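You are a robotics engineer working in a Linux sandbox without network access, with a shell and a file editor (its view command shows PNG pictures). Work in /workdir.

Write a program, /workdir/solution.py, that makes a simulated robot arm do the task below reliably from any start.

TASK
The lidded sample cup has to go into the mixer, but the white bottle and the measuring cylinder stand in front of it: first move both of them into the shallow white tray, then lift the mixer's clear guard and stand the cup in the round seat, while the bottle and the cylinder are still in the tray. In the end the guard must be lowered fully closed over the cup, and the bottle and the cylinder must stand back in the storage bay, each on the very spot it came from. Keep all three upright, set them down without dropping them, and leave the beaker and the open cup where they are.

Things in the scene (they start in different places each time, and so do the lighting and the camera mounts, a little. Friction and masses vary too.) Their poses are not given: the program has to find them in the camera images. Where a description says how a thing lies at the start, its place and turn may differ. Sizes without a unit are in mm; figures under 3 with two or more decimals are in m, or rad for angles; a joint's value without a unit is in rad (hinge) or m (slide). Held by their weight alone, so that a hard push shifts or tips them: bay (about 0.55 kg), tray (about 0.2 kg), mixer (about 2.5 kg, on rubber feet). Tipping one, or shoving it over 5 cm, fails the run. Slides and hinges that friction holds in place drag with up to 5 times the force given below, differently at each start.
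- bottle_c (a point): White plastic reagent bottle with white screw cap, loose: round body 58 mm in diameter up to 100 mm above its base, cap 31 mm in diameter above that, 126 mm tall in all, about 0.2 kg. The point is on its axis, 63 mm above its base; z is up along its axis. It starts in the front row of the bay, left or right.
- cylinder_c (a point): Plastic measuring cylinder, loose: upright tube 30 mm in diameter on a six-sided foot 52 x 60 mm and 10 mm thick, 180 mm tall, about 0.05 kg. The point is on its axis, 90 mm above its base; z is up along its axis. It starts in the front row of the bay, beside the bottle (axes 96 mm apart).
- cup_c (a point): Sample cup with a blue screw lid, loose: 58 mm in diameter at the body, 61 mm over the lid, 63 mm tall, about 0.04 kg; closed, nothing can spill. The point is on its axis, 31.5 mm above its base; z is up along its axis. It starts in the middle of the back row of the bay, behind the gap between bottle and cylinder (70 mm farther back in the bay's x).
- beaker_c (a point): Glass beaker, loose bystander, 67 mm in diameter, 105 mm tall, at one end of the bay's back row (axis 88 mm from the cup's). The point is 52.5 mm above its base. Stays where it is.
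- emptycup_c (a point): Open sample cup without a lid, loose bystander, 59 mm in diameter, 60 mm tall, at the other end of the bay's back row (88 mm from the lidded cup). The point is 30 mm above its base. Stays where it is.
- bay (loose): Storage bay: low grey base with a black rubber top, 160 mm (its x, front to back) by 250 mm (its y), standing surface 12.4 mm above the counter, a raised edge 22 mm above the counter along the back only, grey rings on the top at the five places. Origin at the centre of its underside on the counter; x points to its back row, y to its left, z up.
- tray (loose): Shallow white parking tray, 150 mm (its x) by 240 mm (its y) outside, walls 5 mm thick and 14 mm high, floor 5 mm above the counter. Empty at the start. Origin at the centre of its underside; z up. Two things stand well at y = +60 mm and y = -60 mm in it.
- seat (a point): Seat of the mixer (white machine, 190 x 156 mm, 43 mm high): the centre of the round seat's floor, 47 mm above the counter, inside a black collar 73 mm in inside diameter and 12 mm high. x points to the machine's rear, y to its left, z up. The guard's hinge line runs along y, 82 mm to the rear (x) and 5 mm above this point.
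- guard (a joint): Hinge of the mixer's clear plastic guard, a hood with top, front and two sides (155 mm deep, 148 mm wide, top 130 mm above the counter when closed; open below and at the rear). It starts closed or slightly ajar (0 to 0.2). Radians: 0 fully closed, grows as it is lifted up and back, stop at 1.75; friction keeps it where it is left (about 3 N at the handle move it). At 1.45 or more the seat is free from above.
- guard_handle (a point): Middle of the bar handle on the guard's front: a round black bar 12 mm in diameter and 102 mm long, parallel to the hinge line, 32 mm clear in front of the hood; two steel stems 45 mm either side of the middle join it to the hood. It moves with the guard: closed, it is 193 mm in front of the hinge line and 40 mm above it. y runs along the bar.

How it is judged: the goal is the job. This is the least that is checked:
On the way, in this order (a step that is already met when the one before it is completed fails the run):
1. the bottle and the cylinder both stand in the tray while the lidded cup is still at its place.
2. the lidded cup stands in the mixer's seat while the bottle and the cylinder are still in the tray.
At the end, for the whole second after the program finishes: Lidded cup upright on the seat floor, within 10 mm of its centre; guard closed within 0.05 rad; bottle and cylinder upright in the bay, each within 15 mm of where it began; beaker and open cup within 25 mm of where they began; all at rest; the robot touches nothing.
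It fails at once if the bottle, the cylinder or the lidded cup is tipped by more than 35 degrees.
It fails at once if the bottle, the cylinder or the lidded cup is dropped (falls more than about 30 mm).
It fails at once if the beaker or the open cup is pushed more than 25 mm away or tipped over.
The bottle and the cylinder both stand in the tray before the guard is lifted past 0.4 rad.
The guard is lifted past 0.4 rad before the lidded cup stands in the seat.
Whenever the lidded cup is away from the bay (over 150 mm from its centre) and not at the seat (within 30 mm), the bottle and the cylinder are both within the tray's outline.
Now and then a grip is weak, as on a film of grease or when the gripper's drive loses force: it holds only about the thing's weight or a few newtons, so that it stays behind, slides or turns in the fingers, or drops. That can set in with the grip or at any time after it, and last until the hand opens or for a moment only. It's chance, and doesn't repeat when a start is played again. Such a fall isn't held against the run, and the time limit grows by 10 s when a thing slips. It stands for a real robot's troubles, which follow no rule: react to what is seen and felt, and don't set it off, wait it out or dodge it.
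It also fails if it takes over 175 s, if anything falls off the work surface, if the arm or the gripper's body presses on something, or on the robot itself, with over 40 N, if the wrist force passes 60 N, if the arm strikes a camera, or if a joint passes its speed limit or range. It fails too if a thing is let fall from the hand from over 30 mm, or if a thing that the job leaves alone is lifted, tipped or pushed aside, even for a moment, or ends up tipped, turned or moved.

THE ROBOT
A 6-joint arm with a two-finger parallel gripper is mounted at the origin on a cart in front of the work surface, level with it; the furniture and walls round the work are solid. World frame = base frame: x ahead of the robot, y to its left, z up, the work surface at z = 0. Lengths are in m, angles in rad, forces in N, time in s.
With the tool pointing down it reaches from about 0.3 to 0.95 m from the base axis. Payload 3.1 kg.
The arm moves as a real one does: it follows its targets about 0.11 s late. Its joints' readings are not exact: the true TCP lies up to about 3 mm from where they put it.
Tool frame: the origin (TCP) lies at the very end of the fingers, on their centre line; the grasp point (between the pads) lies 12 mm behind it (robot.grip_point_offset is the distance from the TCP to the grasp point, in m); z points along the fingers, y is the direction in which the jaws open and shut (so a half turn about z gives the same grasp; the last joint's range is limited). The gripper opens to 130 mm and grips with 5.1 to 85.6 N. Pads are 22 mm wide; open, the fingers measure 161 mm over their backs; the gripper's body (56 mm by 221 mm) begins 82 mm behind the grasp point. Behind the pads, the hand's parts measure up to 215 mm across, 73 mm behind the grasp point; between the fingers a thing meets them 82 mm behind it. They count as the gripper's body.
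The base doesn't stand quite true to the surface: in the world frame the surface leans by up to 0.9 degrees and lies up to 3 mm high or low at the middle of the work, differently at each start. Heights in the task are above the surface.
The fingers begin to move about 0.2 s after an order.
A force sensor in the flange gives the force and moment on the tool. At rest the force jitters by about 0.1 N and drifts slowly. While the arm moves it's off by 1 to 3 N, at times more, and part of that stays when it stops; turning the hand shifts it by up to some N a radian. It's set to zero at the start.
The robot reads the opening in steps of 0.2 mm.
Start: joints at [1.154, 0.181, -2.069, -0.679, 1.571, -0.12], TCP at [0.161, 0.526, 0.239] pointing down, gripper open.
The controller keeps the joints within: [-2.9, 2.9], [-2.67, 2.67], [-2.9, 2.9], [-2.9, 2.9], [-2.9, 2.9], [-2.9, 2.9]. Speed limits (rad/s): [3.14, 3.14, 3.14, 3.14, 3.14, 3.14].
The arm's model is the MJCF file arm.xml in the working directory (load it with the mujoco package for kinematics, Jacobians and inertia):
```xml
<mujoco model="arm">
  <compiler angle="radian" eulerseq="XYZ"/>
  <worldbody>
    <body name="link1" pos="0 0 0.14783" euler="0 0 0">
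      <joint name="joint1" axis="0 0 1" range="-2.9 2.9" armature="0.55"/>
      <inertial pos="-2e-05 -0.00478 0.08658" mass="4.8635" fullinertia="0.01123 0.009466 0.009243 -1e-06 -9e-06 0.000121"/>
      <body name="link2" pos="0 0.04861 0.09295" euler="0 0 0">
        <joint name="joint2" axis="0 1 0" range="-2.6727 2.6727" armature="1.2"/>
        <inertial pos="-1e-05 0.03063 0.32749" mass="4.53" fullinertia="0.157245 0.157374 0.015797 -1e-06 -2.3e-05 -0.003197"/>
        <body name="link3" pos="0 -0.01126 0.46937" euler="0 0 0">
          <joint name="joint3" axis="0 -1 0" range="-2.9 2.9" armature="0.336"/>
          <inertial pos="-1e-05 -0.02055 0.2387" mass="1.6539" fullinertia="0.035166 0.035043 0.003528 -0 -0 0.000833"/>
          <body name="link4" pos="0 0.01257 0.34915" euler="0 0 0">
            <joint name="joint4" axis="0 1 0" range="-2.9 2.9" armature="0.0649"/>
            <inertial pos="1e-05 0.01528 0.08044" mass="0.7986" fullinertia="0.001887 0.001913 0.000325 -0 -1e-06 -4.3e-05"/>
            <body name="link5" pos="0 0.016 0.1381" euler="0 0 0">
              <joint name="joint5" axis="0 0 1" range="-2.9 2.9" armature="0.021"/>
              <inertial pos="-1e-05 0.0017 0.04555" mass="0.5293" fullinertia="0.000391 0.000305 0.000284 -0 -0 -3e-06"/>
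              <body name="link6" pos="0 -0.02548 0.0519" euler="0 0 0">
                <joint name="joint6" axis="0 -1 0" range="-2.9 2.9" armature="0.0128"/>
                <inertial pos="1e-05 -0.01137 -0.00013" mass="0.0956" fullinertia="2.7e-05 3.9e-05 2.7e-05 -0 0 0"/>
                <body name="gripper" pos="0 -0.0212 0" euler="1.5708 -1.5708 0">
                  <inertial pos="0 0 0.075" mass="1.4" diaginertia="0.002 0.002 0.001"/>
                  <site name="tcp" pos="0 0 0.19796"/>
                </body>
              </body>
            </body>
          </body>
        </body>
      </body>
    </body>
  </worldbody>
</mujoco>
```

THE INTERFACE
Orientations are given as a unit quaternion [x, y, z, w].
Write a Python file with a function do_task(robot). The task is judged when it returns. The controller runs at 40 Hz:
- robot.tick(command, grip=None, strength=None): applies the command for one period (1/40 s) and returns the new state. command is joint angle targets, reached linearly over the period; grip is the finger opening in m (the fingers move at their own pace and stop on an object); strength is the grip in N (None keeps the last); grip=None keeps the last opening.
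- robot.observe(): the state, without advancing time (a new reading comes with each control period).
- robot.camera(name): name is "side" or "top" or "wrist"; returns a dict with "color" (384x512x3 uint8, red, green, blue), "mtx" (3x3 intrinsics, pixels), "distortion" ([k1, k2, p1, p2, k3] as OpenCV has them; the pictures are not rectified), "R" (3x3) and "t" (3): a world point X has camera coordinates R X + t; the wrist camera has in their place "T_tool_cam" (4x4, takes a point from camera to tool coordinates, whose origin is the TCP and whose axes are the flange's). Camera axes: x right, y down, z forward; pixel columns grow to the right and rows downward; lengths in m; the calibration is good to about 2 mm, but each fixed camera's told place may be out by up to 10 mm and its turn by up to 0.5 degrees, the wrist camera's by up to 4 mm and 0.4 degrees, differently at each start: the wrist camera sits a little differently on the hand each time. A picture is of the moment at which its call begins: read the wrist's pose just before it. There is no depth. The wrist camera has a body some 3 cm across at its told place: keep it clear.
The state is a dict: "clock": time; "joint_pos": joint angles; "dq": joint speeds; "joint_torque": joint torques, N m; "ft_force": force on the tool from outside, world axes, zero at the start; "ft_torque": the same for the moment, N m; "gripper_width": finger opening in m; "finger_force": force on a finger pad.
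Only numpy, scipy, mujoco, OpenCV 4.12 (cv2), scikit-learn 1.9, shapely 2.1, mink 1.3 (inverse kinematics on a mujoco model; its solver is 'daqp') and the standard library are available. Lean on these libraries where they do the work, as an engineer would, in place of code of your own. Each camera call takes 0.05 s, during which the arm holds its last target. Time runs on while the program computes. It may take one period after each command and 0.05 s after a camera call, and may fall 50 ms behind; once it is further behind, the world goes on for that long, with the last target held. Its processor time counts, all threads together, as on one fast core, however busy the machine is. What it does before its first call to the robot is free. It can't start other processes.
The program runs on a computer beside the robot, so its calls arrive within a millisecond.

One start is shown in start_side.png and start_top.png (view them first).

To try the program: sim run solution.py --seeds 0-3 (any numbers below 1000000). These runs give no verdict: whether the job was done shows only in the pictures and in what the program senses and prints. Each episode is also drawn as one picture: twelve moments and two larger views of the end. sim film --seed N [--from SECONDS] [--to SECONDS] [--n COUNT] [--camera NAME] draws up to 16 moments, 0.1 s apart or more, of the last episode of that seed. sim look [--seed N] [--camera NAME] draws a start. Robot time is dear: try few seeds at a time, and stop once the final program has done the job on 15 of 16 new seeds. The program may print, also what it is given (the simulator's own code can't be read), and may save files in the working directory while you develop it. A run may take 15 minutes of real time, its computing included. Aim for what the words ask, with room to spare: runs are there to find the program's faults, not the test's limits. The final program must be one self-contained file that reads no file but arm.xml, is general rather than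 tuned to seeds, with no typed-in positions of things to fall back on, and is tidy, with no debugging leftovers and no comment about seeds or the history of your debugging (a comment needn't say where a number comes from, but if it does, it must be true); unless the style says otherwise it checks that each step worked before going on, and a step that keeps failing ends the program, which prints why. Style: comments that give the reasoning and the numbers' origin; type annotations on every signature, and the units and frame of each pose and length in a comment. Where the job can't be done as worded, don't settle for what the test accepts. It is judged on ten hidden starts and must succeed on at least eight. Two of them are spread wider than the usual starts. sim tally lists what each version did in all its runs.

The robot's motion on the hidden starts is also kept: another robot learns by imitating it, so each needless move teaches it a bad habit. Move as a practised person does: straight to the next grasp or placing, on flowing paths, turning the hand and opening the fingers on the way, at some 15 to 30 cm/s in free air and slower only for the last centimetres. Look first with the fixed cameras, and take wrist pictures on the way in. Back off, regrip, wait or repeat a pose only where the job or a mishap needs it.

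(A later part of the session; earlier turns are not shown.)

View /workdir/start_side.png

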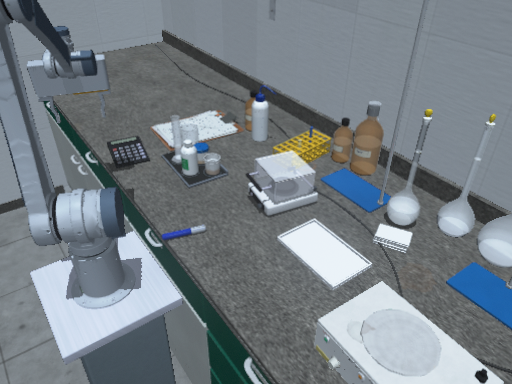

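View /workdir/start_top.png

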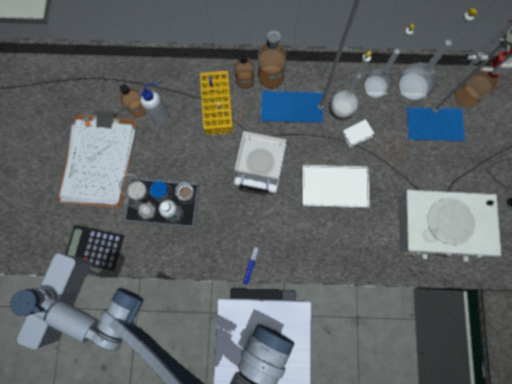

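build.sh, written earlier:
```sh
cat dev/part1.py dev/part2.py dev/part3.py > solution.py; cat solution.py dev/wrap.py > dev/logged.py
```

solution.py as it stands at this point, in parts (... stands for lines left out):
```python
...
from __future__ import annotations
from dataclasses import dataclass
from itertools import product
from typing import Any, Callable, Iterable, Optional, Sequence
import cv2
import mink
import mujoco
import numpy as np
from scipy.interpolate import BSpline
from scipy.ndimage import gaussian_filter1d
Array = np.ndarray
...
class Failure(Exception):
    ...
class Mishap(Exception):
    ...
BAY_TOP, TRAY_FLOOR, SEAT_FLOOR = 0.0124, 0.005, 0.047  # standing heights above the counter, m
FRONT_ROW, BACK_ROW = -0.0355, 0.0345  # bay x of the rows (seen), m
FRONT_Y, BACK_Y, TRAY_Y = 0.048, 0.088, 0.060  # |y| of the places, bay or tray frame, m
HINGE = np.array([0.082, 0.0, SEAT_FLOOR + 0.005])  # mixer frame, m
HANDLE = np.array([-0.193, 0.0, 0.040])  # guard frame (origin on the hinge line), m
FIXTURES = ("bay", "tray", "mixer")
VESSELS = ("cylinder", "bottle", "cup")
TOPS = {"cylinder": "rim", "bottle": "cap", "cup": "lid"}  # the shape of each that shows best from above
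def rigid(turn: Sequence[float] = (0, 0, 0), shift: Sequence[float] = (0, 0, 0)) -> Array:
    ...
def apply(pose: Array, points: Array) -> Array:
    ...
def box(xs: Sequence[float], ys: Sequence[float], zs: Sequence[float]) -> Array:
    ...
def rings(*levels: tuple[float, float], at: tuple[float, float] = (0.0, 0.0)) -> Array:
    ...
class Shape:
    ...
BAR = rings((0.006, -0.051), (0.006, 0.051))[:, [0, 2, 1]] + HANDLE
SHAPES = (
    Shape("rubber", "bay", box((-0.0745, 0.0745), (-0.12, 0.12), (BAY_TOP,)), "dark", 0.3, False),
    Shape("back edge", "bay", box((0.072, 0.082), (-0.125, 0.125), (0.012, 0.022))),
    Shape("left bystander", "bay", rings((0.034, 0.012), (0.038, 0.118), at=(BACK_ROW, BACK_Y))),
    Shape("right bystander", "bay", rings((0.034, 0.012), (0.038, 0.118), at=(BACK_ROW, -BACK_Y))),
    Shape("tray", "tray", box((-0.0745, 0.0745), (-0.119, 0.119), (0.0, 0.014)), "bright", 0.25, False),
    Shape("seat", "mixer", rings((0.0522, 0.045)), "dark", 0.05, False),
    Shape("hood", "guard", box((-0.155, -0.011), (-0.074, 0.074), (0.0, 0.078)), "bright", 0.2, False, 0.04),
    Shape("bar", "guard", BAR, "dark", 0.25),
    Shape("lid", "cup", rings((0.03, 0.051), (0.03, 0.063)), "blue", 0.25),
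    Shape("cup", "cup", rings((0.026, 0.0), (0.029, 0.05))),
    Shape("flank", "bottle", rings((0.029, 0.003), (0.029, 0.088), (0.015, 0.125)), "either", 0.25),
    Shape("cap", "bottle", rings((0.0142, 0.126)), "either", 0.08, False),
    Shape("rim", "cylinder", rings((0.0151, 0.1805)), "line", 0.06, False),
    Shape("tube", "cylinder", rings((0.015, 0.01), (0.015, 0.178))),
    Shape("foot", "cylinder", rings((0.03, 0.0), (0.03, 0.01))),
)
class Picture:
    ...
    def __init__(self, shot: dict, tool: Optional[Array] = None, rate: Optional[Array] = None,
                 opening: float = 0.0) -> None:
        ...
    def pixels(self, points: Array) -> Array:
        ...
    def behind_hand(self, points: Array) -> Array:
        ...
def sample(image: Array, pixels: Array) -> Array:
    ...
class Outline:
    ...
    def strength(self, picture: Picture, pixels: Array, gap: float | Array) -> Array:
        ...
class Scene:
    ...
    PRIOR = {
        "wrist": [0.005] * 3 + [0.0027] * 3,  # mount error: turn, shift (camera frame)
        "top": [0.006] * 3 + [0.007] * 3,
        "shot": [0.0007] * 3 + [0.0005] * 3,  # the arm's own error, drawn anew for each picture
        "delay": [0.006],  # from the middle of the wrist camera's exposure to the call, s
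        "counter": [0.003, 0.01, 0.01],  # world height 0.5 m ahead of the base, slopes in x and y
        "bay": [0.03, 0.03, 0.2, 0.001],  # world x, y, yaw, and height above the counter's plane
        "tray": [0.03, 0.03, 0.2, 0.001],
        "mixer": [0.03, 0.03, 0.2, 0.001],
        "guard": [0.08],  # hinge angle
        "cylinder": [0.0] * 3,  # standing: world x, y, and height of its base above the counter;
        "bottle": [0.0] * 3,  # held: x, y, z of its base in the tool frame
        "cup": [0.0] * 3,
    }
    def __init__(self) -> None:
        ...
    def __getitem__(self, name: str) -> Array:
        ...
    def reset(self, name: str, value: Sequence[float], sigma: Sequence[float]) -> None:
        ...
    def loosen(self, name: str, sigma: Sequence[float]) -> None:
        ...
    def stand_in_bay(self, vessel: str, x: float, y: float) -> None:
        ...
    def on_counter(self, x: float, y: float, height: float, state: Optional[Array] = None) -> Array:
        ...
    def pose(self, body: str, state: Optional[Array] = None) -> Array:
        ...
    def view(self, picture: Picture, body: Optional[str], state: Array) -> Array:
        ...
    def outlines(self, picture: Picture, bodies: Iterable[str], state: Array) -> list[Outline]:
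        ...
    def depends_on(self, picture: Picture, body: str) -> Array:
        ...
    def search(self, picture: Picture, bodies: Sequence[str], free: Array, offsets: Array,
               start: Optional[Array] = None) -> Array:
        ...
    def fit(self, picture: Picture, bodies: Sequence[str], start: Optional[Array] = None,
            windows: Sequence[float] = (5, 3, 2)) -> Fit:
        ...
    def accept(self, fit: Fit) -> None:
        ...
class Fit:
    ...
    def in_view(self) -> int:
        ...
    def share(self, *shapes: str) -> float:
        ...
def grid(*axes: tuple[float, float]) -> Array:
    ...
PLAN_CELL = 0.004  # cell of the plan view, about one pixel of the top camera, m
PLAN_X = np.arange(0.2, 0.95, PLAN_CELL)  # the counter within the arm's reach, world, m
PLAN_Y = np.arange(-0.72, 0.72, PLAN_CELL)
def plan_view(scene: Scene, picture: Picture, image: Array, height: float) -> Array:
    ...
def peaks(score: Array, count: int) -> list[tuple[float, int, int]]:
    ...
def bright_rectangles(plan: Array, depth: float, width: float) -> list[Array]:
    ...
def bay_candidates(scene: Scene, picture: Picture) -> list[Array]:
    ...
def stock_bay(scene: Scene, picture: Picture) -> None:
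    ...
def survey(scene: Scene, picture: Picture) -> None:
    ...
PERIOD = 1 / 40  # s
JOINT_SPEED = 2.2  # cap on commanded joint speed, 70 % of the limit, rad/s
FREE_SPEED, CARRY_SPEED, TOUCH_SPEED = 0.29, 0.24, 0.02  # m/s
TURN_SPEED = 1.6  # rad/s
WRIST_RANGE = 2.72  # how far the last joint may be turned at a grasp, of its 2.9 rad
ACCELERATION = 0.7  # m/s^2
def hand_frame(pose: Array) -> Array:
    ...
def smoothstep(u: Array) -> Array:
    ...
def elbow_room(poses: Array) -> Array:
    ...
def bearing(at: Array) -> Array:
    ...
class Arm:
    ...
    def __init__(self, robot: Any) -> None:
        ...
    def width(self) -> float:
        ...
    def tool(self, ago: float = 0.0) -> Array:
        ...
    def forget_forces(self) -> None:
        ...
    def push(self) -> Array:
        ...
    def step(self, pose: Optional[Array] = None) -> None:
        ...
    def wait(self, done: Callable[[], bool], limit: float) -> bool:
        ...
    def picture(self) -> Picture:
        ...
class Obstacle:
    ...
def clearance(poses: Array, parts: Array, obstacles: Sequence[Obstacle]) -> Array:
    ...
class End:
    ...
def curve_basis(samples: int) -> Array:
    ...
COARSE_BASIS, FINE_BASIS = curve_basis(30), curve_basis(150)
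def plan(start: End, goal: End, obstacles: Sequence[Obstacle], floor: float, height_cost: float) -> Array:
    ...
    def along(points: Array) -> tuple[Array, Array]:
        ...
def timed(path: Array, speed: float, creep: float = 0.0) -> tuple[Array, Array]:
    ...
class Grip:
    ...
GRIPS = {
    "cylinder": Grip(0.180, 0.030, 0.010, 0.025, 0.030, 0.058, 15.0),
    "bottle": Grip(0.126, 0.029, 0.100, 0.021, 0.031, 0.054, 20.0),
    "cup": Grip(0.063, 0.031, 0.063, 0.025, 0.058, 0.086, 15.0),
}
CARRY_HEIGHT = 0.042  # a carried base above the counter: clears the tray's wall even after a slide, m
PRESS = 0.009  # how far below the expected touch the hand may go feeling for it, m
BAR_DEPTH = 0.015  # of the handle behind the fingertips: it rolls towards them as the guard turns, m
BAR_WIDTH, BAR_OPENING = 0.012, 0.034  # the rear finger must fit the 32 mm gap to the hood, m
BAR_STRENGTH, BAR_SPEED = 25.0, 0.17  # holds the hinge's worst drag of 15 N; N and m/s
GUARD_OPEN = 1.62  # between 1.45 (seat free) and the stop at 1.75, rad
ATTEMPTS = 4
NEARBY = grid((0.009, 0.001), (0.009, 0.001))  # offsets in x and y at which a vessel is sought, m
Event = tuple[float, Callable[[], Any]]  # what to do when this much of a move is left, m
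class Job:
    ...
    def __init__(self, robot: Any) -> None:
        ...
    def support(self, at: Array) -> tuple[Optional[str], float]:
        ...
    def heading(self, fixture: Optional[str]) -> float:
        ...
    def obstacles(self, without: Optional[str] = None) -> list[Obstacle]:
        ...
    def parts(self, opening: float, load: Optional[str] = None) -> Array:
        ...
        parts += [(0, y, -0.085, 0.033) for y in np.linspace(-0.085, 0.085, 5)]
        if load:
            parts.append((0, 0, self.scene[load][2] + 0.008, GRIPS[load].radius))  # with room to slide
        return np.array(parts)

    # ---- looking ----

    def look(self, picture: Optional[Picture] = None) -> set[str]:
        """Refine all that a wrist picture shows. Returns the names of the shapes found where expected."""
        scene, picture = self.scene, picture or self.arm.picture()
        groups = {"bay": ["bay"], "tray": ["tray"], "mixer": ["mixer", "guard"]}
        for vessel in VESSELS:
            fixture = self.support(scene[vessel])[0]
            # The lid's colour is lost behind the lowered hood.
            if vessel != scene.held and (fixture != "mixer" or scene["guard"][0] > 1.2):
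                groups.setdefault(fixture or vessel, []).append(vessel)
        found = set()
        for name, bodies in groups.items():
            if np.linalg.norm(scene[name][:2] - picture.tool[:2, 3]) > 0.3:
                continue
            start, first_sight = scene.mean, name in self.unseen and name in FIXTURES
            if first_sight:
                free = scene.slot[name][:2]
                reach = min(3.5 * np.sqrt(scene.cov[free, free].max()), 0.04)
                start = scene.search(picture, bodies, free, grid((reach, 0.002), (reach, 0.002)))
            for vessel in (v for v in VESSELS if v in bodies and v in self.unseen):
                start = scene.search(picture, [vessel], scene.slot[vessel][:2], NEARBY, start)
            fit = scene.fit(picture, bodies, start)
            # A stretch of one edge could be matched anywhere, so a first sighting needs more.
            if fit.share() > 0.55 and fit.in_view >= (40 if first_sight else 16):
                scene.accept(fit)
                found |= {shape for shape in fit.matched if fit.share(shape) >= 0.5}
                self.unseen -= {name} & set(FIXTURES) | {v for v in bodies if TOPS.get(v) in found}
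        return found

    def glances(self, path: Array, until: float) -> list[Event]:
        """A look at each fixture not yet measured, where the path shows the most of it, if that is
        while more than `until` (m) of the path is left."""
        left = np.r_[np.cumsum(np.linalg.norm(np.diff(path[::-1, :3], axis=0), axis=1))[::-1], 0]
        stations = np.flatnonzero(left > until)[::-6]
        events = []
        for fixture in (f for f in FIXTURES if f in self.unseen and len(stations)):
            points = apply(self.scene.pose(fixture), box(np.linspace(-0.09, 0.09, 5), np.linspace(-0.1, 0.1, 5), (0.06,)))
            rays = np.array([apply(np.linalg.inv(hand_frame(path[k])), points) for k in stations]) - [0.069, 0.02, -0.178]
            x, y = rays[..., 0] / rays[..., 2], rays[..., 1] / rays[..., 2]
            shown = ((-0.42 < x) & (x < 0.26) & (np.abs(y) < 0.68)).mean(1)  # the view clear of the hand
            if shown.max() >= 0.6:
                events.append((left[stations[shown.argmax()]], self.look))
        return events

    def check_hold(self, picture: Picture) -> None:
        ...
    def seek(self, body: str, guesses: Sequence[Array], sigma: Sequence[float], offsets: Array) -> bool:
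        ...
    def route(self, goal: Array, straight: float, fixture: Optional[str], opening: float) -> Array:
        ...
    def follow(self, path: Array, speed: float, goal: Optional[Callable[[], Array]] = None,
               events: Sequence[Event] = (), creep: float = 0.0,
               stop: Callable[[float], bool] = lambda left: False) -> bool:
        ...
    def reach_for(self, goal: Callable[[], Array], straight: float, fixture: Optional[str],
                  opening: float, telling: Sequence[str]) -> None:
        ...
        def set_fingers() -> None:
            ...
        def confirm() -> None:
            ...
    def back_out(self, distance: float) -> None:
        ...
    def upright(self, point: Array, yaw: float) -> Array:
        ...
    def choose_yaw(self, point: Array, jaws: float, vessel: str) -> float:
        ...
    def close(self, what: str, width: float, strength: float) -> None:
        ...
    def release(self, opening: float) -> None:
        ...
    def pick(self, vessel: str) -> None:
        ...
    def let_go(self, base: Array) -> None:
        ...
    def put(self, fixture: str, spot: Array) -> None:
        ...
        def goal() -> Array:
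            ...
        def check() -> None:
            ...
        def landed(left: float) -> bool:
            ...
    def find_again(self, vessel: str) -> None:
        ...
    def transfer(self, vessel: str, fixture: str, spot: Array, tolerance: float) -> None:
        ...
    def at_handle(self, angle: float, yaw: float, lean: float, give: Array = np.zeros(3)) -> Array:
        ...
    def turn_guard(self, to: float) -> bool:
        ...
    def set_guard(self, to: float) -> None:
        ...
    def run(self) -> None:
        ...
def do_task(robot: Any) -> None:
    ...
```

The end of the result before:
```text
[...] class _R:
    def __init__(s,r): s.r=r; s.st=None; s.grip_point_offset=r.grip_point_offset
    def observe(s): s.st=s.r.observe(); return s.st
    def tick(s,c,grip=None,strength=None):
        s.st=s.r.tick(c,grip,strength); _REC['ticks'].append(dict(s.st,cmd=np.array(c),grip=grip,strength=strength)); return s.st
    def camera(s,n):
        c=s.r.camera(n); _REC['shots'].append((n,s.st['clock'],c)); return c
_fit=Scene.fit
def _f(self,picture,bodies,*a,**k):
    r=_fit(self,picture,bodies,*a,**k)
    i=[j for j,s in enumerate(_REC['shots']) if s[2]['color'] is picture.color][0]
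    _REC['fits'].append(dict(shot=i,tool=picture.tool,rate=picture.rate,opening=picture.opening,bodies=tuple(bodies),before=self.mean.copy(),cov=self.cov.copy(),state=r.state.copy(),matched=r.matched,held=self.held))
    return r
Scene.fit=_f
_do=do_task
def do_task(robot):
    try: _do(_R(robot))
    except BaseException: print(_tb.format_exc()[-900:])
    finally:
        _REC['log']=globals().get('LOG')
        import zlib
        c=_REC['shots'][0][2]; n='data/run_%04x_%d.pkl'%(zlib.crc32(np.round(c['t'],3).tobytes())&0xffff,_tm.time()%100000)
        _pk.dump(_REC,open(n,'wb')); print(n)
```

```bash
cd /workdir && python - <<'E'
import pickle,glob
for f in sorted(glob.glob('data/run_*.pkl')):
    R=pickle.load(open(f,'rb')); print(f)
    for x in R['fits']:
        if x['tool'] is None: continue
        m=x['matched']
        print('  %5.1f'%R['shots'][x['shot']][1], x['held'] or '-', ' '.join(f"{k}:{a}/{b}" for k,(a,b) in m.items()))
E
```

```text
data/run_1108_15748.pkl
    2.4 - tray:63/64
    3.5 - rubber:21/23 lid:38/38 flank:28/32 rim:64/64
    3.5 - tray:17/21
    4.5 cylinder rim:56/56
    6.3 cylinder rim:54/56
    6.3 cylinder 
    6.3 cylinder tray:43/43
    6.3 cylinder 
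    7.6 - tray:34/35 rim:64/64
    7.6 - 
    9.6 - rubber:24/24 lid:64/64 flank:60/64 cap:61/64
   10.4 bottle cap:61/64
   12.6 bottle cap:62/64
   12.6 bottle 
   12.6 bottle tray:36/36
   13.8 - 
   13.8 - tray:33/33 flank:45/51 cap:60/64
   15.6 - seat:59/64 hood:44/44 bar:64/64
   16.0 - seat:60/64 hood:32/35 bar:56/64
   19.3 - 
   19.3 - seat:64/64 hood:21/23 bar:47/48
   22.2 - rubber:15/15 lid:54/54
   22.2 - 
   23.0 cup lid:34/38
   26.4 cup lid:35/39
   26.4 cup tray:6/9
   26.4 cup seat:27/33
   27.7 - seat:38/38 lid:46/46
   29.7 - 
   29.7 - seat:46/46 hood:22/22 bar:56/58 lid:64/64
   33.4 - seat:31/47 hood:8/10 bar:40/42
   35.9 - 
   35.9 - tray:37/37 flank:54/58 cap:64/64 rim:13/22
   36.6 bottle cap:64/64
   38.6 bottle cap:60/64
   38.6 bottle rubber:20/20
   39.8 - rubber:14/14 flank:44/50 cap:62/64
   41.8 - tray:41/41 rim:61/64
   41.8 - 
   42.6 cylinder rim:57/57
   44.5 cylinder rim:58/58
   44.5 cylinder rubber:11/11
   44.5 cylinder tray:17/24
   45.8 - rubber:17/17 rim:64/64
   45.8 - tray:18/18
data/run_5c74_15741.pkl
    1.4 - seat:61/64 hood:20/20 bar:64/64
    2.9 - rubber:20/20 lid:38/38 flank:30/32 rim:62/64
    3.9 cylinder rim:57/58
    5.8 cylinder rim:56/58
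    5.8 cylinder tray:48/49
    7.0 - tray:36/36 rim:63/64
    8.8 - rubber:24/24 lid:64/64 flank:60/64 cap:56/64
    8.8 - tray:17/17
    9.6 bottle cap:63/64
   10.9 bottle cap:48/64
   10.9 bottle rubber:21/21 lid:22/22
   10.9 bottle tray:13/18
   12.1 - rubber:14/14
   12.1 - tray:32/32 flank:20/51 cap:59/64
   15.0 - seat:60/64 hood:30/30 bar:58/60
   18.2 - seat:54/64 hood:22/23 bar:48/48
   20.4 - rubber:15/15 lid:55/55
   21.1 cup lid:37/41
   23.7 cup lid:38/41
   23.7 cup seat:16/30
   25.1 - seat:36/37 lid:47/47
   27.1 - seat:41/47 hood:21/21 bar:57/58 lid:64/64
   30.6 - seat:33/46 hood:9/10 bar:40/42
   33.5 - rubber:16/16
   33.5 - tray:32/32 flank:24/61 cap:57/64
   34.3 bottle cap:57/64
   35.5 bottle cap:62/64
   35.5 bottle rubber:17/17
   35.5 bottle tray:22/22
   36.8 - rubber:14/14 flank:46/50 cap:63/64
   36.8 - tray:11/13
   38.5 - tray:44/44 rim:64/64
   39.3 cylinder rim:56/58
   41.3 cylinder rim:57/58
   41.3 cylinder rubber:17/17 flank:25/26
   41.3 cylinder 
   42.5 - rubber:17/17 rim:64/64
data/run_6a10_15746.pkl
    2.0 - tray:63/64
    2.0 - 
    3.3 - rubber:19/20 lid:38/38 flank:28/40 cap:29/36 rim:63/64
    3.3 - tray:6/15
    4.3 cylinder rim:50/58
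    6.2 cylinder rim:50/58
    6.2 cylinder tray:27/50
    6.2 cylinder 
    7.3 - tray:23/33 rim:59/64
    7.3 - seat:18/20
    9.5 - rubber:26/28 lid:62/64 flank:16/64 cap:11/64
   10.4 - flank:9/50 cap:28/50
   10.4 - flank:9/64 cap:26/64
   10.4 - flank:16/64 cap:27/64
   10.4 - flank:8/64 cap:32/64
   10.4 - flank:44/64 cap:55/64
   10.4 - flank:11/64 cap:33/64
   10.4 - flank:16/64 cap:29/64
   10.4 - flank:21/64 cap:27/64
   10.4 - flank:12/64 cap:36/64
   11.2 - rubber:24/24 lid:64/64 flank:43/64 cap:54/64
   11.9 bottle cap:60/64
   13.8 bottle cap:62/64
   13.8 bottle 
   13.8 bottle tray:10/33
   14.7 - 
   14.7 - tray:15/32 flank:48/52 cap:62/64
   16.4 - tray:8/20
   16.4 - seat:57/64 hood:44/45 bar:63/64
   16.8 - seat:58/64 hood:31/33 bar:63/64
   20.1 - 
   20.1 - seat:64/64 hood:21/22 bar:43/46
   23.2 - rubber:15/15 lid:55/55
   24.0 cup lid:33/37
   27.2 cup lid:34/38
   27.2 cup tray:14/24
   27.2 cup seat:45/45
   28.6 - tray:16/18
   28.6 - seat:37/37 lid:44/45
   30.6 - tray:11/20
   30.6 - seat:47/47 hood:17/17 bar:55/56 lid:63/64
   34.3 - seat:26/39 bar:43/45
   36.5 - 
   36.5 - tray:23/32 flank:45/64 cap:62/64
   37.3 bottle cap:64/64
   39.0 bottle cap:63/64
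   39.0 bottle rubber:19/19
   40.3 - rubber:19/19 flank:46/52 cap:63/64
   42.5 - tray:25/45 rim:59/64
   42.5 - 
   43.3 cylinder rim:54/58
   45.3 cylinder rim:55/60
   45.3 cylinder rubber:18/18 flank:25/48 cap:41/45
   45.3 cylinder 
   46.5 - rubber:18/18 flank:54/64 cap:62/64 rim:58/64
   46.5 - 
data/run_b0fc_15751.pkl
    1.5 - rubber:27/28 lid:60/64 flank:48/64 cap:43/64 rim:49/55
    1.9 - rubber:22/22 lid:63/64 flank:64/64 cap:50/64 rim:63/64
    2.9 cylinder rim:64/64
    5.8 cylinder rim:63/64
    5.8 cylinder tray:47/49
    5.8 cylinder seat:33/37 bar:35/36
    7.1 - tray:37/37 rim:64/64
   10.1 - rubber:16/16 lid:36/38 flank:57/64 cap:57/64
   10.9 bottle cap:62/64
   14.0 bottle cap:60/64
   14.0 bottle tray:17/17
   14.0 bottle seat:33/39 bar:58/64
   15.2 - tray:32/32 flank:47/49 cap:60/64
   15.2 - seat:15/17 bar:50/50
   16.3 - tray:17/18 flank:9/10
   16.3 - seat:53/64 hood:29/30 bar:45/58
   19.5 - seat:64/64 hood:23/23 bar:43/45
   21.9 - rubber:15/15 lid:55/55
   22.7 cup lid:34/39
   25.8 cup lid:34/39
   25.8 cup tray:17/19
   25.8 cup seat:46/61
   27.1 - 
   27.1 - seat:34/35 lid:45/45
   29.1 - seat:46/46 hood:18/18 bar:55/57 lid:58/64
   32.8 - tray:16/16 flank:29/29 cap:17/21
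   32.8 - seat:23/38 bar:43/43
   34.3 - tray:37/37 flank:46/64 cap:55/64 rim:12/14
   34.3 - seat:11/16 bar:7/8
   35.1 bottle cap:64/64
   38.4 bottle cap:60/64
   38.4 bottle rubber:16/18
   39.6 - rubber:13/13 flank:39/49 cap:62/64
   42.6 - tray:57/57 rim:58/64
   42.6 - seat:15/19
   43.4 cylinder rim:64/64
   46.4 cylinder rim:63/64
   46.4 cylinder rubber:13/15 flank:18/32
   47.5 - rubber:13/13 flank:60/64 cap:64/64 rim:64/64
```

```bash
cd /workdir && cat dev/ed.py && python - <<'E'
import sys; sys.path.insert(0,'dev'); from ed import F
r=F('dev/part3.py')
r.span('    def look(self, picture','    def glances(','''    def match(self, picture: Picture, bodies: Sequence[str], unsure: set[str]) -> Fit:
        """Fit a group of bodies to a wrist picture, first searching for those of them that are `unsure`."""
        scene = self.scene
        start = scene.mean
        for body in (b for b in bodies if b in unsure):  # a group's fixture comes first
            free = scene.slot[body][:2]
            if body in FIXTURES:
                reach = min(3.5 * np.sqrt(scene.cov[free, free].max()), 0.04)
                start = scene.search(picture, bodies, free, grid((reach, 0.002), (reach, 0.002)))
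            else:
                start = scene.search(picture, [body], free, NEARBY, start)
        return scene.fit(picture, bodies, start)

    def look(self, picture: Optional[Picture] = None) -> set[str]:
        """Refine all that a wrist picture shows. Returns the names of the shapes found where expected."""
        scene, picture = self.scene, picture or self.arm.picture()
        groups = {"bay": ["bay"], "tray": ["tray"], "mixer": ["mixer", "guard"]}
        for vessel in VESSELS:
            fixture = self.support(scene[vessel])[0]
            # The lid's colour is lost behind the lowered hood.
            if vessel != scene.held and (fixture != "mixer" or scene["guard"][0] > 1.2):
                groups.setdefault(fixture or vessel, []).append(vessel)
        found = set()
        for name, bodies in groups.items():
            if np.linalg.norm(scene[name][:2] - picture.tool[:2, 3]) > 0.3:
                continue
            fit = self.match(picture, bodies, self.unseen)
            # An outline can settle on the wrong one of two close edges, such as those of the tray's
            # wall or of the cap's side. From another viewpoint it then fits badly, and is sought anew.
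            misfits = {body: shape for body, shape in {"tray": "tray", **TOPS}.items()
                       if fit.matched.get(shape, (0, 0))[1] >= 30 and fit.share(shape) < 0.6}
            if misfits:
                for body in misfits:
                    scene.loosen(body, np.pad([0.004, 0.004], (0, len(scene[body]) - 2)))
                fit = max(fit, self.match(picture, bodies, self.unseen | set(misfits)),
                          key=lambda candidate: candidate.share(*misfits.values()))
            # A stretch of one edge could be matched anywhere, so a first sighting needs more.
            if fit.share() > 0.55 and fit.in_view >= (40 if name in self.unseen & set(FIXTURES) else 16):
                scene.accept(fit)
                found |= {shape for shape in fit.matched if fit.share(shape) >= 0.5}
                self.unseen -= {name} & set(FIXTURES) | {v for v in bodies if TOPS.get(v) in found}
        return found

''')
E
sh dev/build.sh; sed -n '/def match/,/def glances/p' solution.py | tail -8
cat > dev/replay.py <<'E'
import sys,pickle,time; sys.path.insert(0,'.')
import numpy as np, solution as S
R=pickle.load(open(sys.argv[1],'rb'))
done=set()
for x in R['fits']:
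    if x['tool'] is None or x['shot'] in done or x['bodies'][0] not in S.FIXTURES: continue
    done.add(x['shot']); t=R['shots'][x['shot']][1]
    if not float(sys.argv[2])<t<float(sys.argv[3]): continue
    J=S.Job.__new__(S.Job); J.scene=S.Scene(); J.scene.mean=x['before'].copy(); J.scene.cov=x['cov'].copy(); J.scene.held=x['held']; J.unseen=set()
    P=S.Picture(R['shots'][x['shot']][2],x['tool'],x['rate'],x['opening'])
    acc=J.scene.accept
    def a(f): print('   ',f.matched); acc(f)
    J.scene.accept=a
    t0=time.process_time(); f=J.look(P); print('%.1f'%t,f,'%.0f ms'%(1000*(time.process_time()-t0)), {k:((J.scene[k]-x['before'][J.scene.slot[k]])[:2]*1000).round(1).tolist() for k in ('tray','bottle','bay','cylinder')})
E
python dev/replay.py data/run_6a10_15746.pkl 5 17
```

```text
class F:
    def __init__(s,p): s.p=p; s.s=open(p).read()
    def __call__(s,a,b):
        assert s.s.count(a)==1,(s.s.count(a),a); s.s=s.s.replace(a,b); open(s.p,'w').write(s.s)
    def span(s,a,b,new):
        i=s.s.index(a);j=s.s.index(b,i); s.s=s.s[:i]+new+s.s[j:]; open(s.p,'w').write(s.s)
            # A stretch of one edge could be matched anywhere, so a first sighting needs more.
            if fit.share() > 0.55 and fit.in_view >= (40 if name in self.unseen & set(FIXTURES) else 16):
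                scene.accept(fit)
                found |= {shape for shape in fit.matched if fit.share(shape) >= 0.5}
                self.unseen -= {name} & set(FIXTURES) | {v for v in bodies if TOPS.get(v) in found}
        return found

    def glances(self, path: Array, until: float) -> list[Event]:
    {'tray': (47, 51)}
6.2 {'tray'} 14 ms {'tray': [-6.2, 0.9], 'bottle': [0.2, 0.4], 'bay': [0.3, -0.1], 'cylinder': [0.0, 0.0]}
    {'tray': (23, 33), 'rim': (59, 64)}
7.3 {'rim', 'tray'} 17 ms {'tray': [-0.5, 1.0], 'bottle': [-0.1, 0.2], 'bay': [-0.1, 0.3], 'cylinder': [-2.9, -1.4]}
    {'rubber': (26, 26), 'lid': (64, 64), 'flank': (54, 64), 'cap': (58, 64)}
9.5 {'lid', 'rubber', 'cap', 'flank'} 21 ms {'tray': [-0.5, -0.3], 'bottle': [-3.4, -8.0], 'bay': [-0.6, -0.6], 'cylinder': [-0.2, -1.3]}
    {'rubber': (24, 24), 'lid': (64, 64), 'flank': (43, 64), 'cap': (54, 64)}
11.2 {'lid', 'rubber', 'cap', 'flank'} 10 ms {'tray': [-0.8, -1.8], 'bottle': [-0.6, -1.3], 'bay': [-1.6, -2.2], 'cylinder': [-0.6, -1.5]}
    {'tray': (31, 32)}
13.8 {'tray'} 13 ms {'tray': [-6.7, 4.8], 'bottle': [0.0, 0.0], 'bay': [0.1, -0.1], 'cylinder': [-0.1, 0.1]}
    {'tray': (33, 33), 'flank': (48, 52), 'cap': (62, 64)}
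14.7 {'flank', 'cap', 'tray'} 25 ms {'tray': [-6.2, 0.7], 'bottle': [-1.5, -0.8], 'bay': [0.7, -0.3], 'cylinder': [0.7, 0.4]}
    {'seat': (58, 64), 'hood': (42, 44), 'bar': (61, 64)}
16.4 {'seat', 'hood', 'bar'} 13 ms {'tray': [-0.4, 0.6], 'bottle': [-0.3, 0.6], 'bay': [-0.5, 0.7], 'cylinder': [-0.3, 1.1]}
    {'seat': (58, 64), 'hood': (31, 33), 'bar': (63, 64)}
16.8 {'seat', 'hood', 'bar'} 8 ms {'tray': [-0.1, 0.2], 'bottle': [-0.1, 0.2], 'bay': [-0.3, 0.5], 'cylinder': [-0.2, 0.2]}
```

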